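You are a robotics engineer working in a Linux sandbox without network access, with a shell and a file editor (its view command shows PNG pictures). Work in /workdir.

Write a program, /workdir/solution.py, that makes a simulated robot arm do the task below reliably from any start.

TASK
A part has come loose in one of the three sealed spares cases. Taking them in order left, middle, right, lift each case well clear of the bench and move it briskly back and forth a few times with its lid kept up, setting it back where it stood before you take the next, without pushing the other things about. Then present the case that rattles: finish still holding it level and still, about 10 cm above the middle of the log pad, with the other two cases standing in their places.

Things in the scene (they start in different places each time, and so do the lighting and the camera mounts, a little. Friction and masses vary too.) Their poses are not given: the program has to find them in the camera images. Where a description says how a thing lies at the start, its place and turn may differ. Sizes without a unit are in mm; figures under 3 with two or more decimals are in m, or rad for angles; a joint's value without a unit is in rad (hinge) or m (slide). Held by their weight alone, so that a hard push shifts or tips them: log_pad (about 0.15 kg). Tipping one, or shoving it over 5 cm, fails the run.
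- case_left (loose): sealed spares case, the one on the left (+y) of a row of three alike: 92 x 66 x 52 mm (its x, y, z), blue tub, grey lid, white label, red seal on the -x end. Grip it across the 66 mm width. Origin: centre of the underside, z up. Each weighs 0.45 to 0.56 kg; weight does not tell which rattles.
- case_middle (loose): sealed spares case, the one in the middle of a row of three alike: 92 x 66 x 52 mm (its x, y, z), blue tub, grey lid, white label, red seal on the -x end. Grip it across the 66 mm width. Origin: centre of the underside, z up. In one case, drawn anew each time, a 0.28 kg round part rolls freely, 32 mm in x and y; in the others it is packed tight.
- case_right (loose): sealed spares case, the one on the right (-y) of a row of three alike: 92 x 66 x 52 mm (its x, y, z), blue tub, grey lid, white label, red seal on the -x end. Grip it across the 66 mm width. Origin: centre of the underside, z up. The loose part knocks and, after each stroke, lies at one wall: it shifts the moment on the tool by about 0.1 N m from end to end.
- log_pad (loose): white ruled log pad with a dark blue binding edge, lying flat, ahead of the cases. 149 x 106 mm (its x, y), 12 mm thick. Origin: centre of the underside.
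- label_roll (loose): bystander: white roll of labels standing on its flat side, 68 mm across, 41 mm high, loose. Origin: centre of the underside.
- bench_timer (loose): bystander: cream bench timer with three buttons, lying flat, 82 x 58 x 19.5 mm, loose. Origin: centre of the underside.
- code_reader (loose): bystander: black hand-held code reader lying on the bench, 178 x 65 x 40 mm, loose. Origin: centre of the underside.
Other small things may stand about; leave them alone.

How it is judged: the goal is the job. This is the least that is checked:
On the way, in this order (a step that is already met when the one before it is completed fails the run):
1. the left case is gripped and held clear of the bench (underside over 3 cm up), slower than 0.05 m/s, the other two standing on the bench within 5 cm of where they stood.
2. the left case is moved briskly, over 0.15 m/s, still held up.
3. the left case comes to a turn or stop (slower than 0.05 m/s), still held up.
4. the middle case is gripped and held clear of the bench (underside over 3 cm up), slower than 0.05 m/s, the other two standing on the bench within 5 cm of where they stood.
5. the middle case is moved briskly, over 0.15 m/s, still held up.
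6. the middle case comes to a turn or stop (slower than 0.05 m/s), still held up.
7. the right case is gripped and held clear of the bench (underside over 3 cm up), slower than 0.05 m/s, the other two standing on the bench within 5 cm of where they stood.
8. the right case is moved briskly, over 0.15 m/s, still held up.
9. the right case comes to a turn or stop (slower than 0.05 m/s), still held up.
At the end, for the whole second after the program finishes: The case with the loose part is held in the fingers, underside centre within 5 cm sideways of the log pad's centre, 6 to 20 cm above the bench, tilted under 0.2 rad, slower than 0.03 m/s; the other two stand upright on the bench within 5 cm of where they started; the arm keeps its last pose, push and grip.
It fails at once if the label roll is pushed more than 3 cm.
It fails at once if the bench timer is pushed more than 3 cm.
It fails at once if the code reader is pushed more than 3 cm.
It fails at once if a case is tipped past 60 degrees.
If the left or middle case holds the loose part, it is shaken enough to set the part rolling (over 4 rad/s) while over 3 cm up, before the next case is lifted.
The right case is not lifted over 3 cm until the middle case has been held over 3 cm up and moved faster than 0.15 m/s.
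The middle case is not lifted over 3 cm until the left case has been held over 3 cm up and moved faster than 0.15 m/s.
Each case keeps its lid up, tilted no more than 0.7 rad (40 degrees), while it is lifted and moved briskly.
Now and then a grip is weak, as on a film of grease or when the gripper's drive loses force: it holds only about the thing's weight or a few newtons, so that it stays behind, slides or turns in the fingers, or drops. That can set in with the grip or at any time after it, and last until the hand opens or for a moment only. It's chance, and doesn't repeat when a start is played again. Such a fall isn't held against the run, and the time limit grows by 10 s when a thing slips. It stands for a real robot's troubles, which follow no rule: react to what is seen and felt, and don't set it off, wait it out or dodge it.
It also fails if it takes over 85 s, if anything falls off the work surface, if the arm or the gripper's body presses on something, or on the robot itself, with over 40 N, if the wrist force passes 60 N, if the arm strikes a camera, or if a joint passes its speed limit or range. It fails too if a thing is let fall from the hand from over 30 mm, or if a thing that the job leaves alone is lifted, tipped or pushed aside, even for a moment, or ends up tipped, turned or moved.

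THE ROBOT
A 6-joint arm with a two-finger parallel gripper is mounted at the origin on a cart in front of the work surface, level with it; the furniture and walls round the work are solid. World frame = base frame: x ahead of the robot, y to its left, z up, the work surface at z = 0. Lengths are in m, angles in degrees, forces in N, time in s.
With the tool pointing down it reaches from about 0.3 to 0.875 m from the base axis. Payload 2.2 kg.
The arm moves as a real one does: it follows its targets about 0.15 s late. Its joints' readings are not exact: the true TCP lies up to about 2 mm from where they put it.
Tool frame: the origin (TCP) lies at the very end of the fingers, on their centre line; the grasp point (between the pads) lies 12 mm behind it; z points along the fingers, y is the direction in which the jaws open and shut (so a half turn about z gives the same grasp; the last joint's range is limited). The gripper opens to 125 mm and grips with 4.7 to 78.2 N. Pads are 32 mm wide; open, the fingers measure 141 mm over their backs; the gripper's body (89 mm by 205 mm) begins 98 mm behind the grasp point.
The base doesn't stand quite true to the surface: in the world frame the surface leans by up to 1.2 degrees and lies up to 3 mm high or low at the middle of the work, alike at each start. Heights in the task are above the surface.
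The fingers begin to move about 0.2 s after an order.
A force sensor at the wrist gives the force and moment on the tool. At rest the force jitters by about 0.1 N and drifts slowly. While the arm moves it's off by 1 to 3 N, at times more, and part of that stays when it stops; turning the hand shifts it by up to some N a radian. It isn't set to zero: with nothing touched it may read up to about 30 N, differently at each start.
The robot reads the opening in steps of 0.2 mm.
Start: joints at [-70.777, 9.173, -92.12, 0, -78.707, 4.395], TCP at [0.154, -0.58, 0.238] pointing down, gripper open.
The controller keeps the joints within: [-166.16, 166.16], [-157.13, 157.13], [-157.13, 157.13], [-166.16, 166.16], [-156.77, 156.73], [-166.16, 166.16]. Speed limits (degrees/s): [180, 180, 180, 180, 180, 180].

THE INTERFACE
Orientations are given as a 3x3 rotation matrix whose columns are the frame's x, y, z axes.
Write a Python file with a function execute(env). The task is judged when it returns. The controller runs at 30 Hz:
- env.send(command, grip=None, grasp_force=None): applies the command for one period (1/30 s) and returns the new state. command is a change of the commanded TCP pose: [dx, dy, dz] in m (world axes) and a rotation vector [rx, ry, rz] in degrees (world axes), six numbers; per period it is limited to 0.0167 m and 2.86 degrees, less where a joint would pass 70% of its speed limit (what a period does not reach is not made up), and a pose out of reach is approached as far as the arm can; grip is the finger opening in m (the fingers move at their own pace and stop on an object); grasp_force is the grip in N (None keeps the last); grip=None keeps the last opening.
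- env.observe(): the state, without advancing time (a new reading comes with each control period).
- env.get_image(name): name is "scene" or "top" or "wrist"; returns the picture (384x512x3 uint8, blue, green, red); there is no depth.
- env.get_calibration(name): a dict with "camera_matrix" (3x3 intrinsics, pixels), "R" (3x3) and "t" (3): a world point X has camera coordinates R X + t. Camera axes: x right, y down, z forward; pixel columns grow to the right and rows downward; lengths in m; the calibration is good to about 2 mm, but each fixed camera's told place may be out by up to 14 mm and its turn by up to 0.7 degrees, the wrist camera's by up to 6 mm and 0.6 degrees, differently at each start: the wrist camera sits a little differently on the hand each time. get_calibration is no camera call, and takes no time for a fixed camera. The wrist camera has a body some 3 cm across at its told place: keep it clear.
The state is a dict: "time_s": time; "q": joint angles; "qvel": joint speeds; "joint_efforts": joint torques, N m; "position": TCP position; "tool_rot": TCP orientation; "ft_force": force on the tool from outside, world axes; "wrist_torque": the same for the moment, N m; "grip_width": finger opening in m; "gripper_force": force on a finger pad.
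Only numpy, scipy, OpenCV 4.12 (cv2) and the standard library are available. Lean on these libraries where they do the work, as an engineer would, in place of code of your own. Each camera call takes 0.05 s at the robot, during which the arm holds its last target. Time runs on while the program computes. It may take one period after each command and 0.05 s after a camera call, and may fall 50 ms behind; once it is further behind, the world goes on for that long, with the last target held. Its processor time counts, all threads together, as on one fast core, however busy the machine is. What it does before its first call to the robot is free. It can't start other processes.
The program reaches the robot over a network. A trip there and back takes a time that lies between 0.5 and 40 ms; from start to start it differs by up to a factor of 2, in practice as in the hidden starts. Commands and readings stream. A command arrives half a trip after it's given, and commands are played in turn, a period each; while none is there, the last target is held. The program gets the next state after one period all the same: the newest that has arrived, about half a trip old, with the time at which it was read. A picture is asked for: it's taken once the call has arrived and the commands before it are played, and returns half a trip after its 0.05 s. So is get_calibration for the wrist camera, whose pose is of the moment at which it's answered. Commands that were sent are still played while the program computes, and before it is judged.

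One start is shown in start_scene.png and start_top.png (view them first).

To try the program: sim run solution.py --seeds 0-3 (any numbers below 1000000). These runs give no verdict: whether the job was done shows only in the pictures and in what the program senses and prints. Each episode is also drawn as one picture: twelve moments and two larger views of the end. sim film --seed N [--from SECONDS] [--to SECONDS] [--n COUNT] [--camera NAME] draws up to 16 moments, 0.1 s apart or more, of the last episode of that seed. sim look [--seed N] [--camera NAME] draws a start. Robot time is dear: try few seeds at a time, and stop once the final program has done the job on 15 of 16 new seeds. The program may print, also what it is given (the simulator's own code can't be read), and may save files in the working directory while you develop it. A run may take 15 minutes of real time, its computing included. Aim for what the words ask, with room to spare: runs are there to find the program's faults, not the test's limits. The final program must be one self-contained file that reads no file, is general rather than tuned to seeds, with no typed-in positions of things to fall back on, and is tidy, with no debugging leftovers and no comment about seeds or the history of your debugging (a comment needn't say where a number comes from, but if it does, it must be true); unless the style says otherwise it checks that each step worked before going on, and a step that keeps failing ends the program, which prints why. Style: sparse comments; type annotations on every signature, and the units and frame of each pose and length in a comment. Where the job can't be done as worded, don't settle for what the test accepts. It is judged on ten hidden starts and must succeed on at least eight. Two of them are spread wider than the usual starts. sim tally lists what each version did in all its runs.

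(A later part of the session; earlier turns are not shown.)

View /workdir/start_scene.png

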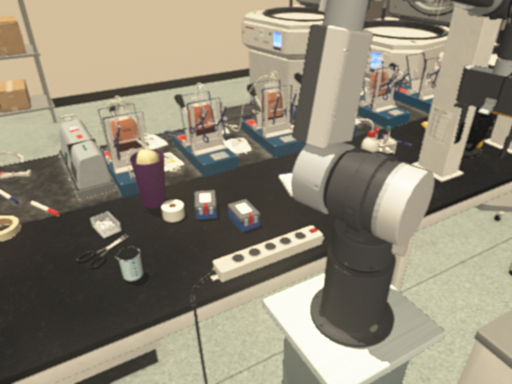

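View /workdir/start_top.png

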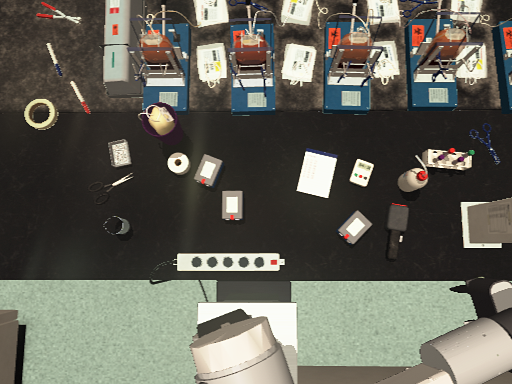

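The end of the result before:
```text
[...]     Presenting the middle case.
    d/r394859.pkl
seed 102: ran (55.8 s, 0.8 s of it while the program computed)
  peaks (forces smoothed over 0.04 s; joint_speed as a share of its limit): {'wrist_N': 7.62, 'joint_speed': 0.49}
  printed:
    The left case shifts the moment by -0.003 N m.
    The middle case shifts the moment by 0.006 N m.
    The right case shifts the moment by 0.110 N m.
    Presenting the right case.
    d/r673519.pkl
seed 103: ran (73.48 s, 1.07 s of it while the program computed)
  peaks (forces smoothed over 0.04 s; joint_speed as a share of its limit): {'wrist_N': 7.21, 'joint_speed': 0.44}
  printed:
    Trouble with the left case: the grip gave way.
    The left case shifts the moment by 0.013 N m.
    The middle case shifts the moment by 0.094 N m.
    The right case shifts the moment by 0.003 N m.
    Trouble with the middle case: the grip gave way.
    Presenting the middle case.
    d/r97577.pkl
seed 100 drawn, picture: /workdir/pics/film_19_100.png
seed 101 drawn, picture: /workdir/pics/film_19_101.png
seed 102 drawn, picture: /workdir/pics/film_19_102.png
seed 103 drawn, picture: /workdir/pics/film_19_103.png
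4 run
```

```bash
cd /workdir; sed -n '/^class Arm/,$p' solution.py; awk 'length>100' solution.py
cat > ends.py <<'E'
import sys,glob,cv2,subprocess,os,numpy as np
rows=[]
for s in sys.argv[1:]:
    f=cv2.imread(max(glob.glob(f'pics/film_*_{s}.png'),key=os.path.getmtime))[675:]
    p=subprocess.run(['sim','look','--seed',s,'--camera','top'],capture_output=True,text=True).stdout.split()[-1]
    a=cv2.resize(cv2.imread(p),(600,450))
    rows.append(cv2.putText(np.hstack([a[100:350,70:570],f[100:350,670:1170],f[100:350,50:550]]),s,(5,20),0,.7,(0,255,255),2))
cv2.imwrite('m1.png',np.vstack(rows))
E
python3 ends.py 100 101 102 103
```

View /workdir/m1.png

```text
class Arm:
    """Smooth moves and filtered readings."""

    def __init__(self, env: Any) -> None:
        self.env = env
        self.state = env.observe()
        self.target, self.attitude = self.pose(), self.hand()  # commanded hand Pose and turn

    def hand(self) -> Rotation:
        return Rotation.from_matrix(self.state["tool_rot"] @ np.diag([1, -1, -1]))

    def pose(self) -> Pose:
        return np.r_[self.state["position"], self.hand().as_euler("ZYX", degrees=True)[:2]]

    def look(self, camera: str) -> View:
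        image, calibration = self.env.get_image(camera), self.env.get_calibration(camera)
        self.state = self.env.observe()
        return View(image, calibration)

    def step(self, pose: Pose) -> None:
        spin = (turn(pose) * self.attitude.inv()).as_rotvec(degrees=True)
        self.state = self.env.send(np.r_[(pose - self.target)[:3], spin])
        self.target, self.attitude = pose, turn(pose)

    def grip(self, width: float) -> None:  # width: m, hand frame
        self.state = self.env.send(np.zeros(6), grip=width, grasp_force=GRIP_FORCE)

    def hold(self, seconds: float) -> Array:
        """Keep still; returns the median force and moment (N, N m, world)."""
        readings = []
        for _ in range(round(seconds * RATE)):
            self.step(self.target)
            readings.append(np.r_[self.state["ft_force"], self.state["wrist_torque"]])
        return np.median(readings, axis=0)

    def hold_until(self, done: Callable[[], bool], seconds: float) -> bool:
        for _ in range(round(seconds * RATE)):
            if done():
                return True
            self.step(self.target)
        return done()

    def settle(self) -> None:
        """Come to rest and count the next move from where the hand really is."""
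        self.hold(0.37)
        self.target, self.attitude = self.pose(), self.hand()

    def move(self, goal: Pose, seconds: float, stop: Callable[[], bool] | None = None,
             bow: Array | float = 0.0) -> bool:
        """Ease to a hand Pose, off the line by `bow` (as a Pose) halfway; False if stopped."""
        def path(periods: int) -> Array:
            u = (1 - np.cos(np.linspace(0, np.pi, periods + 1)))[:, None] / 2
            return self.target + u * (goal - self.target) + 4 * u * (1 - u) * bow

        rates = np.diff(path(RATE), axis=0) * RATE  # if the move took one second
        seconds = max(seconds, np.linalg.norm(rates[:, :3], axis=1).max() / MAX_SPEED,
                      np.linalg.norm(rates[:, 3:], axis=1).max() / MAX_SPIN)
        for pose in path(int(np.ceil(seconds * RATE)))[1:]:
            self.step(pose)
            if stop and stop():
                return False
        return True

    def creep(self, goal: Pose, stop: Callable[[], bool]) -> None:
        """Go to a hand Pose slowly enough to stop softly on contact."""
        periods = int(np.linalg.norm((goal - self.target)[:3]) / CREEP_SPEED * RATE) + 1
        for pose in np.linspace(self.target, goal, periods + 1)[1:]:
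            self.step(pose)
            if stop():
                return

    def transfer(self, goal: Pose, stop: Callable[[], bool] | None = None) -> bool:
        """Cross the bench to a hand Pose, keeping off its far side and off the base."""
        middle = (self.target + goal)[:2] / 2  # m, world
        via = np.array([min(self.target[0], goal[0]), middle[1]])  # m, world
        radius = min(SWING_RADIUS, np.hypot(*self.target[:2]), np.hypot(*goal[:2]))  # m, world
        via *= max(1.0, radius / np.linalg.norm(via))
        length = np.linalg.norm((goal - self.target)[:3])  # m, world
        return self.move(goal, 0.05 + 2.2 * np.sqrt(length), stop, np.r_[via - middle, 0, 0, 0])


@dataclass(eq=False)
class Case:
    name: str
    rough: Pose  # lid at the start, as the top camera saw it
    place: Pose  # lid, where last known
    home: Pose | None = None  # lid at the start, as the wrist camera saw it
    rattle: float | None = None  # N m


class Job:
    def __init__(self, env: Any) -> None:
        self.arm = Arm(env)
        self.cases: list[Case] = []
        self.pad = np.zeros(2)  # m, world, as the top camera saw it
        self.camera_error = np.zeros(3)  # m, hand frame
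        self.seat: Pose | None = None  # lid in the hand frame, while a case is gripped
        self.sag = 0.0  # m, hand frame; how far the case has slid down since
        self.empty_force = 0.0  # N, world z

    def survey(self) -> None:
        for _ in range(ATTEMPTS):
            view = self.arm.look("top")
            lids, pad = view.lids()[:3], view.pad()
            if len(lids) == 3 and pad is not None:
                lids.sort(key=lambda lid: -lid[1])
                names = ("left", "middle", "right")
                self.cases = [Case(name, lid, lid) for name, lid in zip(names, lids)]
                self.pad = pad
                return
            self.arm.hold(0.3)
        raise Failure("the top camera does not show three cases and the log pad")

    def sight(self, case: Case, hand: Pose) -> Pose | None:
        """The case's lid Pose as the wrist camera sees it from a hand Pose."""
        self.arm.transfer(hand)
        self.arm.settle()
        view = self.arm.look("wrist")
        others = [other.place for other in self.cases if other is not case]
        for pale_ground in (False, True):
            lids = [lid for lid in view.lids(pale_ground)
                    if all(distance(lid, other) > 0.7 * CASE_WIDTH for other in others)]
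            if lids:
                nearest = min(lids, key=lambda lid: distance(lid, case.place))
                error = self.arm.hand().apply(self.camera_error)  # m, world
                return view.refine(nearest, [0, 1, 2, 3]) - np.r_[error, 0, 0]
        return None

    def calibrate(self, case: Case) -> None:
        """Find the wrist camera's error from two looks at a case a quarter turn apart."""
        square = above(case.place, HOVER_Z)  # hand Pose
        turned = moved(square, yaw=-90 if square[3] - bearing(square) > -35 else 90)
        for attempt in range(ATTEMPTS):
            rise = 0.03 * attempt  # m, world z
            first = self.sight(case, moved(turned, z=rise))
            second = self.sight(case, moved(square, z=rise))
            if first is None or second is None or distance(first, second) > CASE_WIDTH / 3:
                continue
            change = (turn(turned).as_matrix() - turn(square).as_matrix())[:2, :2]
            self.camera_error = np.r_[np.linalg.solve(change, (first - second)[:2]),
                                      (first[2] + second[2]) / 2 - CASE_HEIGHT]
            case.place = second - np.r_[turn(square).apply(self.camera_error), 0, 0]
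            return
        raise Failure(f"the wrist camera cannot make out the {case.name} case")

    def locate(self, case: Case) -> None:
        """Hover over the case and measure its place."""
        for _ in range(ATTEMPTS):
            lid = self.sight(case, above(case.place, HOVER_Z))
            if (lid is not None and distance(lid, case.place) < CASE_WIDTH / 2
                    and abs(wrap(lid[3] - case.place[3])) < 15):
                case.place = lid
                if case.home is None:
                    case.home = lid
                return
            if lid is None:
                lid = self.sight(case, above(case.place, SEARCH_Z))
            if lid is not None:
                case.place = lid
        raise Failure(f"the {case.name} case is not to be seen standing upright")

    def on_pad(self, case: Case) -> Pose:
        """Lid Pose of the case if it stood on the pad, less the top camera's error."""
        error = np.median([(c.rough - c.home)[:2] for c in self.cases if c.home is not None], 0)
        return np.r_[self.pad - error, CASE_HEIGHT + PAD_HEIGHT, case.home[3], 0]

    def find_seat(self) -> Pose:
        """The gripped lid's Pose in the hand frame, sought over the slips the jaws allow."""
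        view = self.arm.look("wrist")
        hand, attitude = self.arm.pose(), self.arm.hand()
        seats = self.seat + [(x, 0, z, 0, pitch)  # m and degrees, hand frame
                             for x in np.linspace(-0.024, 0.024, 17)
                             for z in np.linspace(-0.024, 0, 5) for pitch in range(-24, 25, 8)]
        lids = hand + np.c_[attitude.apply(seats[:, :3]), seats[:, 3:]]
        edges = lid_edges(0.0025)
        lid = view.refine(lids[view.agreement(lids, edges).argmax()], [0, 1, 2, 3, 4])
        if view.agreement(lid, edges)[0] < MIN_AGREEMENT:
            raise Mishap("it is not seated in the fingers")
        return np.r_[attitude.inv().apply((lid - hand)[:3]), (lid - hand)[3:]]

    def dropped(self) -> bool:
        return self.arm.state["grip_width"] < (CASE_WIDTH + SHUT_WIDTH) / 2

    def grip_fails(self) -> bool:
        return self.dropped() or self.arm.state["gripper_force"] < GRIP_FORCE / 3

    def touches(self) -> bool:
        return self.arm.state["ft_force"][2] - self.empty_force > CONTACT_FORCE

    def check_held(self) -> None:
        for _ in range(2):  # a second picture rules out a stray fit
            if self.grip_fails():
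                raise Mishap("the grip gave way")
            slip = self.find_seat() - self.seat  # m and degrees, hand frame
            self.sag = max(0.0, -slip[2])
            if np.linalg.norm(slip[:3]) < 0.007 and abs(slip[4]) < 3.5:
                return
        raise Mishap("it slid or turned in the fingers")

    def carry(self, goal: Pose, seconds: float) -> None:
        if not self.arm.move(goal, seconds, self.grip_fails):
            raise Mishap("the grip gave way")

    def carry_over(self, goal: Pose) -> None:
        """Lift the gripped case, bring the hand to the Pose and hold it still there."""
        rise = goal[2] - self.arm.target[2]  # m, world z
        self.carry(moved(self.arm.target, z=rise), 0.3 + 8 * abs(rise))
        if not self.arm.transfer(goal, self.grip_fails):
            raise Mishap("the grip gave way")
        self.arm.hold_until(self.grip_fails, 0.5)
        self.check_held()

    def grasp(self, case: Case) -> None:
        arm = self.arm
        self.locate(case)
        entry = above(case.place, case.place[2] + 0.014)  # hand Pose
        arm.move(entry, 0.6)
        arm.settle()
        self.empty_force = arm.hold(0.1)[2]
        if not arm.move(holding(case.place), 1.1, self.touches):
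            arm.move(entry, 0.2)
            raise Mishap("the fingers met something on the way down")
        arm.grip(SHUT_WIDTH)
        self.seat = np.r_[self.camera_error + [0, 0, GRIP_DEPTH], case.place[3] - entry[3], 0]
        arm.hold_until(lambda: arm.state["gripper_force"] > 0.8 * GRIP_FORCE, 1.0)
        arm.hold(0.1)
        if self.grip_fails() or abs(arm.state["grip_width"] / CASE_WIDTH - 1) > 0.06:
            raise Mishap("the fingers did not close firmly on it")
        self.seat = self.find_seat()

    def shake(self) -> float:
        """Shake the held case; returns how far the moment shifts from end to end (N m)."""
        arm, start = self.arm, self.arm.target  # start: hand Pose
        ahead, across = turn(start).apply(np.eye(3)[:2])
        lean = np.clip(start[0], *STROKE_BAND) - start[0]  # m, world x
        centre = moved(start, x=np.sign(ahead[0]) * np.clip(lean, -STROKE / 2, STROKE / 2))
        self.carry(moved(centre, x=-STROKE / 2), 0.45)
        shifts, moment = [], None
        for stroke, side in enumerate((1, -1) * 6, start=1):
            self.carry(moved(centre, x=side * STROKE / 2), 0.4)
            arm.hold_until(self.grip_fails, 0.3)
            self.check_held()
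            last, moment = moment, arm.hold(0.2)[3:] @ across
            if last is not None:
                shifts.append(side * (moment - last))
            if stroke >= 6 and not QUIET_MOMENT < np.median(shifts) < RATTLE_MOMENT:
                break
        self.carry(start, 0.45)
        return float(np.median(shifts))

    def set_down(self, lid: Pose) -> None:
        """Lower the held case until its lid is at that Pose or it meets something."""
        arm = self.arm

        def stop() -> bool:
            return self.touches() or self.dropped()

        rest = holding(lid, self.sag)  # hand Pose
        near = moved(rest, z=0.028)  # hand Pose
        if arm.target[2] < near[2] or arm.move(near, 0.55, stop):
            arm.creep(rest, stop)
        if self.touches():
            arm.move(arm.pose(), 1 / RATE)

    def let_go(self) -> None:
        arm = self.arm
        hover = np.r_[arm.target[:2], max(arm.target[2], HOVER_Z), arm.target[3], 0]  # hand Pose
        if self.dropped():
            arm.move(hover, 0.3)
        arm.grip(OPEN_WIDTH)
        if not arm.hold_until(lambda: arm.state["grip_width"] > 0.97 * OPEN_WIDTH, 3.0):
            raise Failure("the gripper does not open")
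        self.seat, self.sag = None, 0.0
        arm.transfer(hover)

    def recover(self, case: Case) -> None:
        """Free the hand, putting a case still in it on the nearer of its place and the pad."""
        if self.seat is not None:
            if not self.dropped():
                if distance(self.arm.target, case.place) > 1.1 * STROKE:
                    case.place = min(case.home, self.on_pad(case),
                                     key=lambda lid: distance(lid, self.arm.target))
                if self.arm.transfer(above(case.place, self.arm.target[2]), self.dropped):
                    self.set_down(case.place)
            if self.dropped():
                case.place = np.r_[self.arm.pose()[:2], CASE_HEIGHT, self.arm.target[3], 0]
        self.let_go()

    def rattler(self) -> Case:
        _, second, first = sorted(self.cases, key=lambda case: case.rattle)
        if first.rattle - second.rattle < QUIET_MOMENT:
            raise Failure("no case stands out as the one that rattles")
        return first

    def examine(self, case: Case) -> None:
        """Shake the case and put it back; the last one stays in the hand if it rattles."""
        self.grasp(case)
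        self.carry_over(holding(case.home, SHAKE_HEIGHT))
        if case.rattle is None:
            case.rattle = self.shake()
            print(f"The {case.name} case shifts the moment by {case.rattle:.3f} N m.")
        if case is self.cases[-1] and all(case.rattle >= c.rattle for c in self.cases):
            return
        self.set_down(case.home)
        self.let_go()
        case.place = case.home
        self.locate(case)
        if distance(case.place, case.home) > 0.015:  # m, world
            raise Mishap("it is not back in its place")

    def present(self, case: Case) -> None:
        if self.seat is None:
            self.grasp(case)
        goal = holding(self.on_pad(case), PRESENT_HEIGHT - PAD_HEIGHT)  # hand Pose
        if abs(self.seat[4]) > 5:
            goal[4] = -self.seat[4] * np.cos(np.radians(self.seat[3]))
        self.carry_over(goal)
        if np.linalg.norm((self.arm.pose() - goal)[:3]) > 0.015:  # m, world
            raise Mishap("the hand did not arrive above the log pad")
        print(f"Presenting the {case.name} case.")

    def attempt(self, step: Callable[[Case], None], case: Case) -> None:
        for _ in range(ATTEMPTS):
            try:
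                return step(case)
            except Mishap as reason:
                print(f"Trouble with the {case.name} case: {reason}.")
                self.recover(case)
        raise Failure(f"{ATTEMPTS} tries with the {case.name} case went wrong")

    def run(self) -> None:
        self.survey()
        self.arm.grip(OPEN_WIDTH)
        self.calibrate(self.cases[0])
        for case in self.cases:
            self.attempt(self.examine, case)
        self.attempt(self.present, self.rattler())


def execute(env: Any) -> None:
    try:
        Job(env).run()
    except Failure as reason:
        print(f"Stopped: {reason}.")
```

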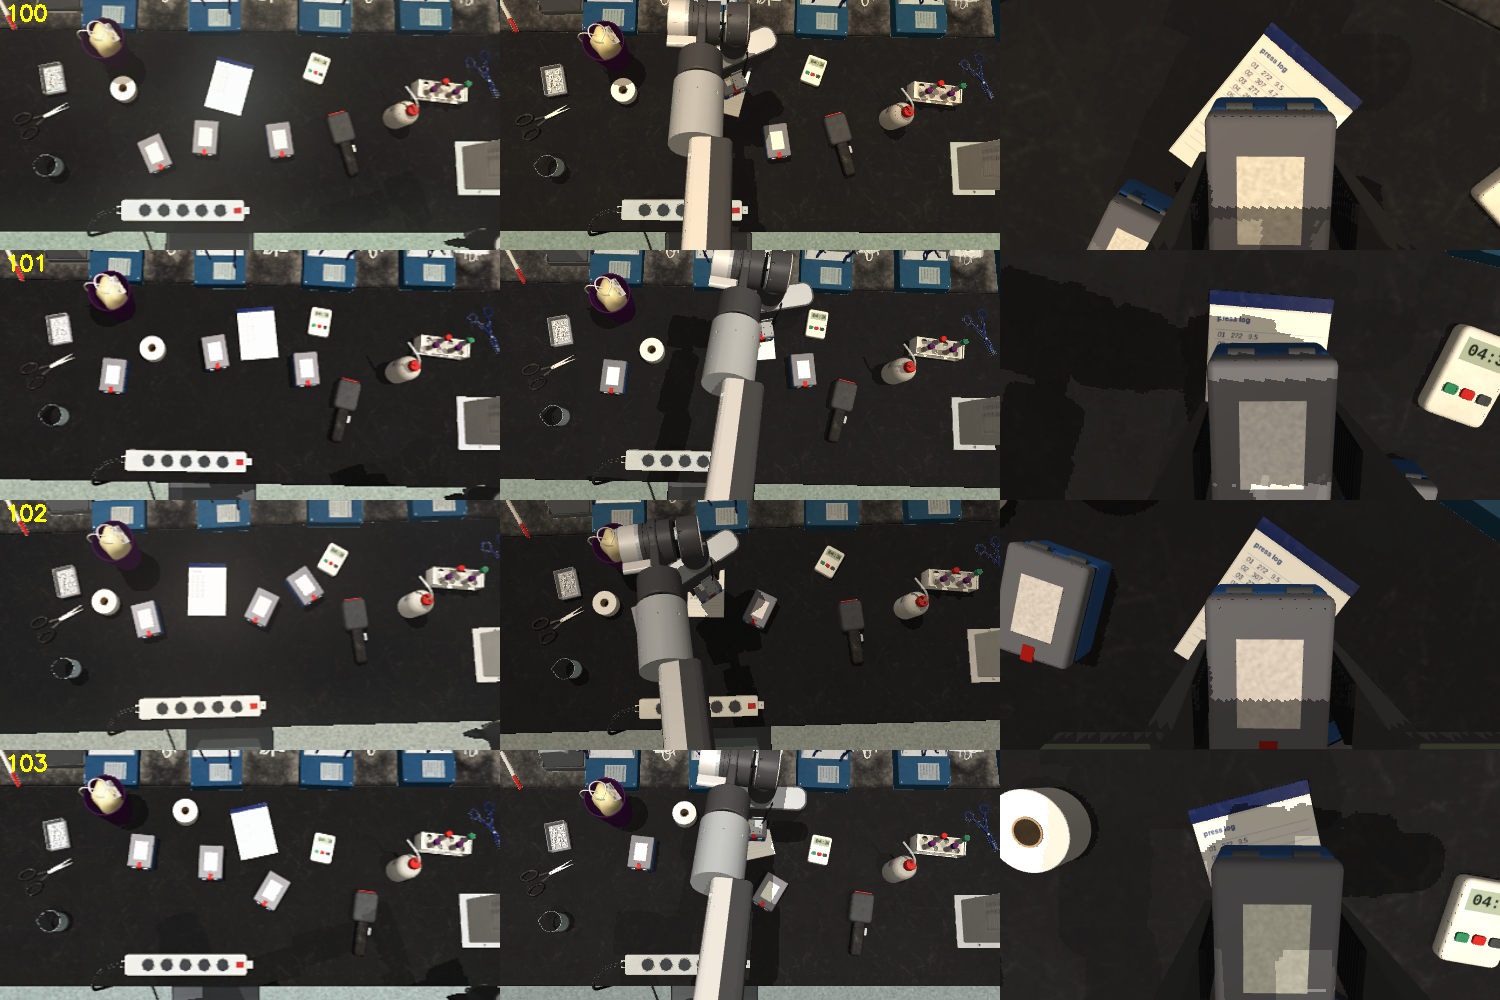

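```bash
cd /workdir; sim run solution.py --seeds 104-109 | grep -v drawn; python3 ends.py 104 105 106 107 108 109
```

View /workdir/m1.png

```text
seed 104: ran (55.39 s, 0.48 s of it while the program computed)
  peaks (forces smoothed over 0.04 s; joint_speed as a share of its limit): {'wrist_N': 6.51, 'joint_speed': 0.45}
  printed:
    The left case shifts the moment by -0.001 N m.
    The middle case shifts the moment by 0.009 N m.
    The right case shifts the moment by 0.092 N m.
    Presenting the right case.
seed 105: ran (65.39 s, 0.37 s of it while the program computed)
  peaks (forces smoothed over 0.04 s; joint_speed as a share of its limit): {'wrist_N': 6.63, 'joint_speed': 0.44}
  printed:
    The left case shifts the moment by 0.098 N m.
    The middle case shifts the moment by -0.006 N m.
    The right case shifts the moment by -0.001 N m.
    Presenting the left case.
seed 106: ran (56.18 s, 0.8 s of it while the program computed)
  peaks (forces smoothed over 0.04 s; joint_speed as a share of its limit): {'wrist_N': 6.95, 'joint_speed': 0.44}
  printed:
    The left case shifts the moment by 0.006 N m.
    The middle case shifts the moment by 0.003 N m.
    The right case shifts the moment by 0.089 N m.
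    Presenting the right case.
seed 107: ran (56.33 s, 0.85 s of it while the program computed)
  peaks (forces smoothed over 0.04 s; joint_speed as a share of its limit): {'wrist_N': 6.82, 'joint_speed': 0.5}
  printed:
    The left case shifts the moment by -0.004 N m.
    The middle case shifts the moment by -0.002 N m.
    The right case shifts the moment by 0.086 N m.
    Presenting the right case.
seed 108: ran (65.61 s, 0.77 s of it while the program computed)
  peaks (forces smoothed over 0.04 s; joint_speed as a share of its limit): {'wrist_N': 6.62, 'joint_speed': 0.44}
  printed:
    The left case shifts the moment by 0.093 N m.
    The middle case shifts the moment by 0.003 N m.
    The right case shifts the moment by 0.007 N m.
    Presenting the left case.
seed 109: ran (60.43 s, 0.44 s of it while the program computed)
  peaks (forces smoothed over 0.04 s; joint_speed as a share of its limit): {'wrist_N': 6.87, 'joint_speed': 0.44}
  printed:
    Trouble with the left case: the grip gave way.
    The left case shifts the moment by 0.010 N m.
    The middle case shifts the moment by -0.001 N m.
    The right case shifts the moment by 0.090 N m.
    Presenting the right case.
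6 run
```

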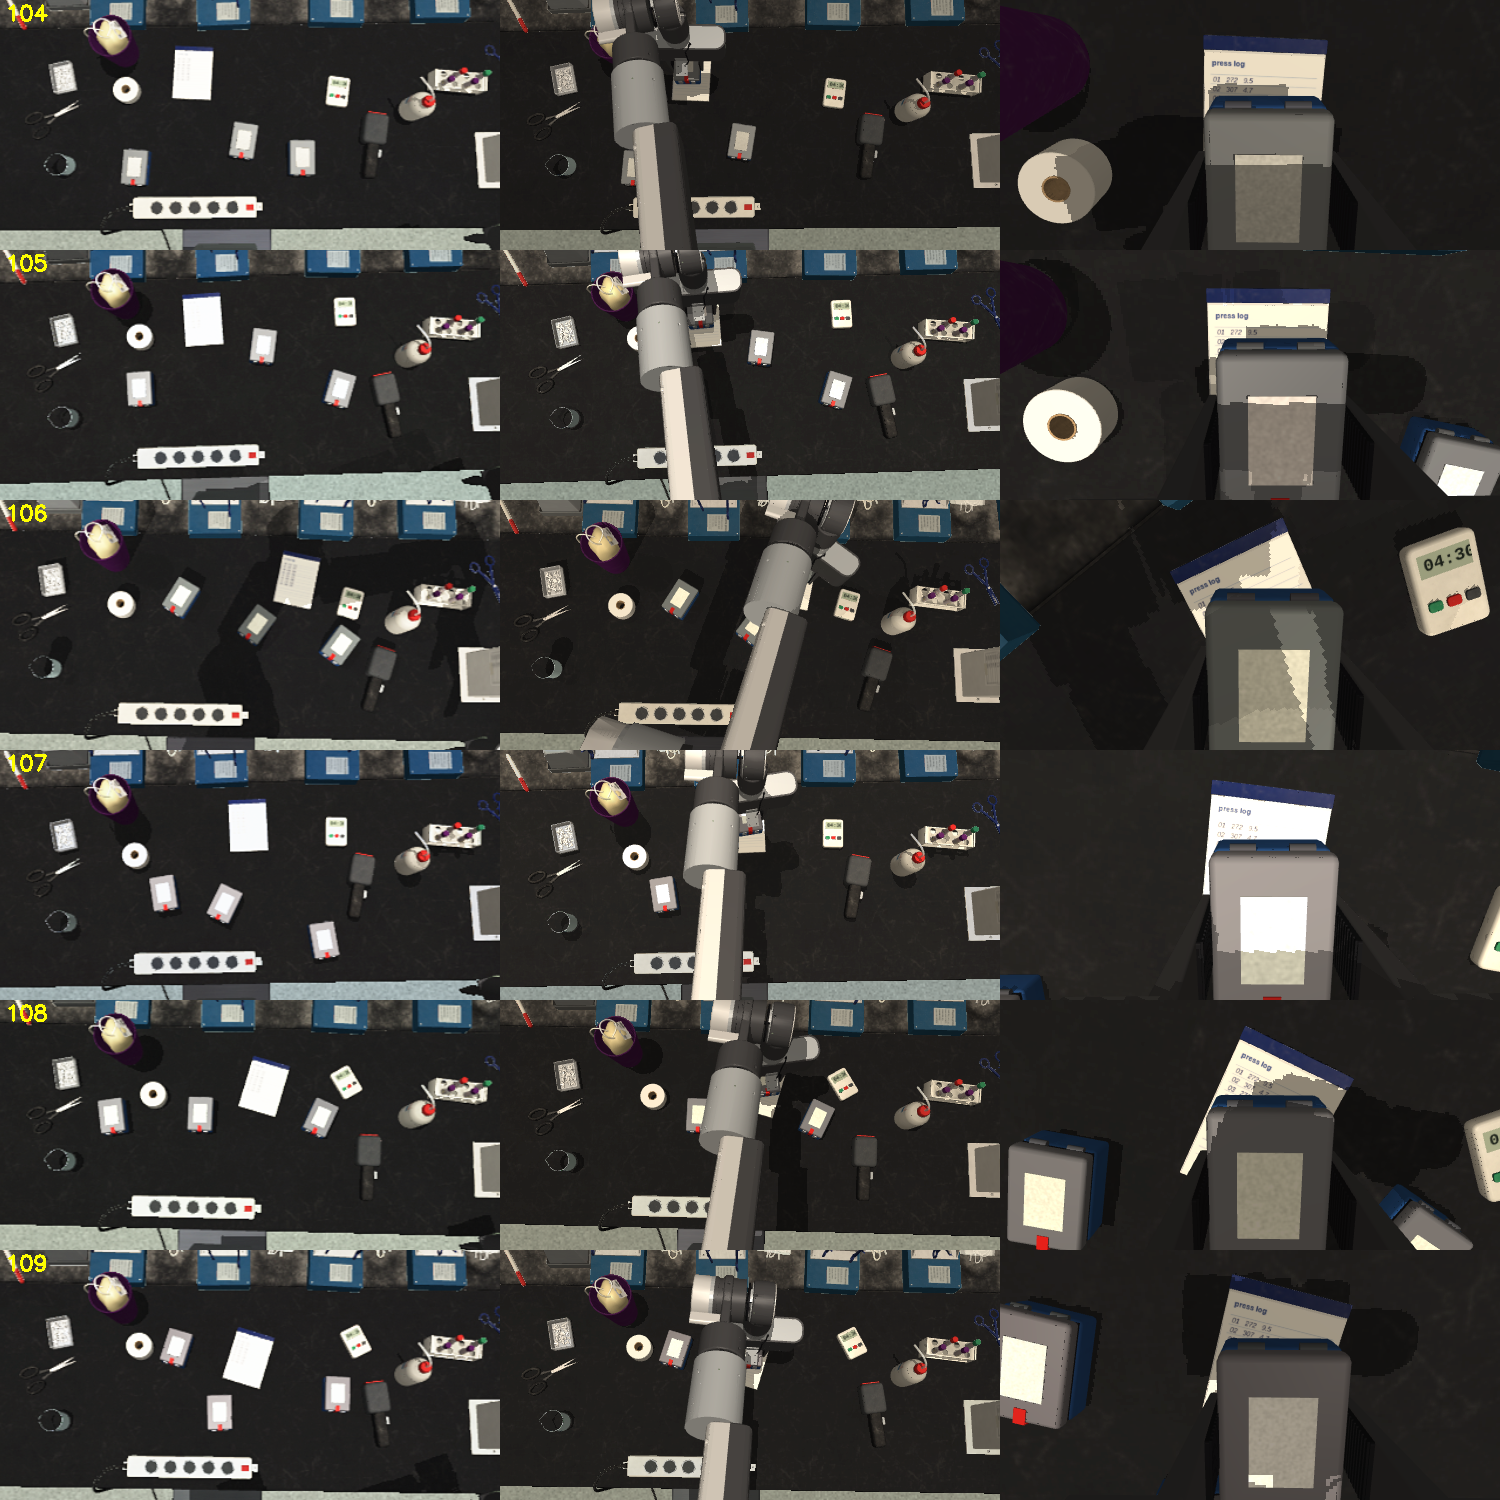

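```bash
cd /workdir; sim run solution.py --seeds 110-115 | grep -v drawn; python3 ends.py 110 111 112 113 114 115; sim tally
```

View /workdir/m1.png

```text
seed 110: ran (61.02 s, 0.8 s of it while the program computed)
  peaks (forces smoothed over 0.04 s; joint_speed as a share of its limit): {'wrist_N': 7.09, 'joint_speed': 0.44}
  printed:
    The left case shifts the moment by 0.007 N m.
    Trouble with the middle case: the grip gave way.
    The middle case shifts the moment by 0.001 N m.
    The right case shifts the moment by 0.089 N m.
    Presenting the right case.
seed 111: ran (63.47 s, 0.89 s of it while the program computed)
  peaks (forces smoothed over 0.04 s; joint_speed as a share of its limit): {'wrist_N': 7.12, 'joint_speed': 0.44}
  printed:
    The left case shifts the moment by -0.006 N m.
    The middle case shifts the moment by 0.080 N m.
    The right case shifts the moment by -0.003 N m.
    Presenting the middle case.
seed 112: ran (64.33 s, 0.85 s of it while the program computed)
  peaks (forces smoothed over 0.04 s; joint_speed as a share of its limit): {'wrist_N': 7.08, 'joint_speed': 0.44}
  printed:
    The left case shifts the moment by 0.002 N m.
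    The middle case shifts the moment by 0.079 N m.
    The right case shifts the moment by 0.002 N m.
    Presenting the middle case.
seed 113: ran (67.94 s, 0.7 s of it while the program computed)
  peaks (forces smoothed over 0.04 s; joint_speed as a share of its limit): {'wrist_N': 6.59, 'joint_speed': 0.46}
  printed:
    The left case shifts the moment by 0.103 N m.
    The middle case shifts the moment by 0.004 N m.
    The right case shifts the moment by -0.000 N m.
    Presenting the left case.
seed 114: ran (68.05 s, 0.82 s of it while the program computed)
  peaks (forces smoothed over 0.04 s; joint_speed as a share of its limit): {'wrist_N': 6.97, 'joint_speed': 0.56}
  printed:
    The left case shifts the moment by -0.001 N m.
    The middle case shifts the moment by -0.007 N m.
    Trouble with the right case: it slid or turned in the fingers.
    The right case shifts the moment by 0.090 N m.
    Presenting the right case.
seed 115: ran (60.42 s, 0.74 s of it while the program computed)
  peaks (forces smoothed over 0.04 s; joint_speed as a share of its limit): {'wrist_N': 6.91, 'joint_speed': 0.5}
  printed:
    Trouble with the left case: the grip gave way.
    The left case shifts the moment by 0.012 N m.
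    The middle case shifts the moment by 0.008 N m.
    The right case shifts the moment by 0.093 N m.
    Presenting the right case.
6 run
version 1, probe.py: 1 runs, on seeds 0; peak wrist force 2 N, highest fall 0 mm, largest shift of a thing to be left alone 0 mm
version 2, dev.py: 2 runs, on seeds 8-9; peak wrist force 7 N, highest fall 1 mm, largest shift of a thing to be left alone 0 mm
version 3, dev.py: 4 runs, on seeds 4,14,16,20; peak wrist force 21 N, highest fall 2 mm, largest shift of a thing to be left alone 2 mm
version 4, dev.py: 4 runs, on seeds 9,16,18,33; peak wrist force 29 N, highest fall 1 mm, largest shift of a thing to be left alone 1 mm
version 5, dev_inject.py: 2 runs, on seeds 1,3; peak wrist force 7 N, highest fall 66 mm, largest shift of a thing to be left alone 1 mm
version 6, dev_inject.py: 2 runs, on seeds 1,5; peak wrist force 31 N, highest fall 63 mm, largest shift of a thing to be left alone 1 mm
version 7, dev.py: 4 runs, on seeds 100-103; peak wrist force 8 N, highest fall 1 mm, largest shift of a thing to be left alone 1 mm
version 8, solution.py as it stands: 12 runs, on seeds 104-115; peak wrist force 7 N, highest fall 2 mm, largest shift of a thing to be left alone 2 mm
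```

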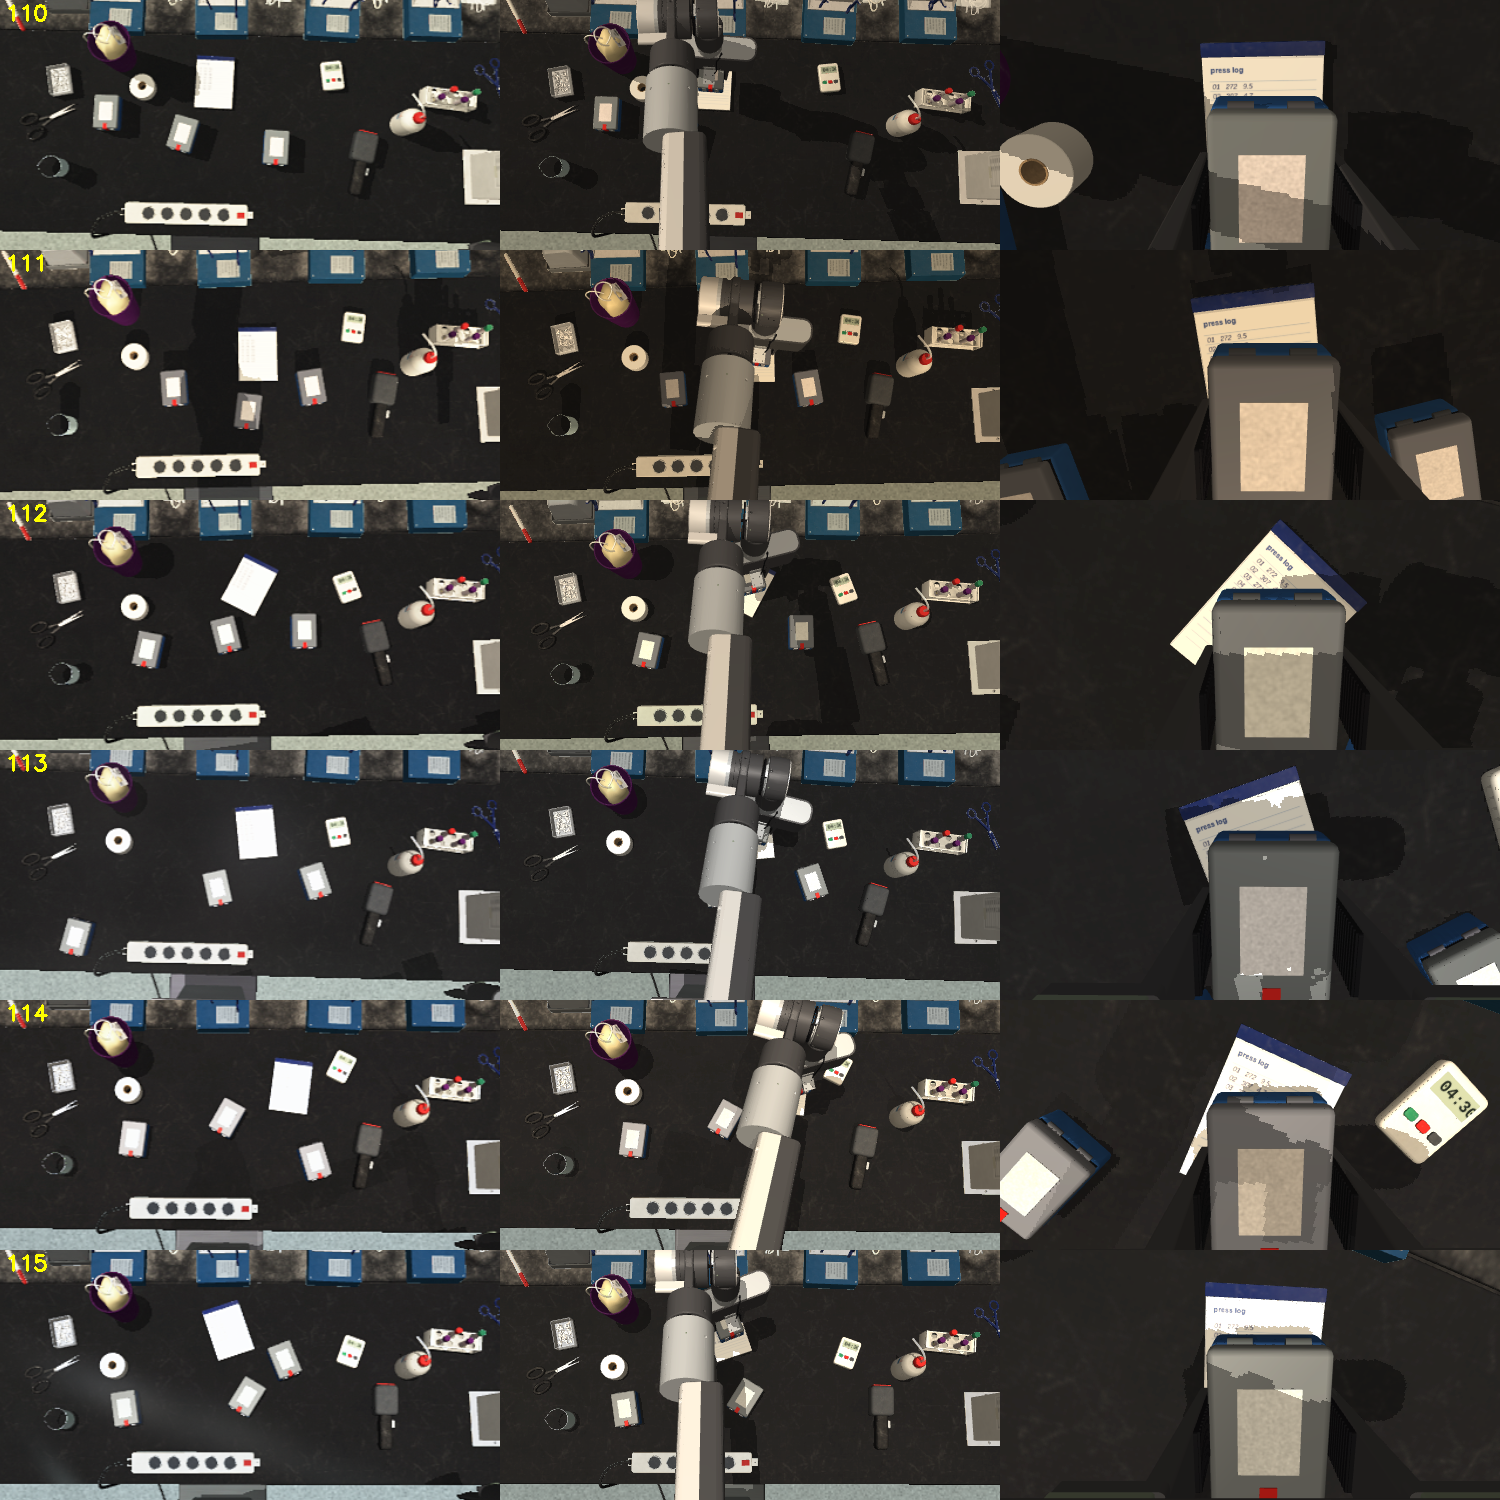

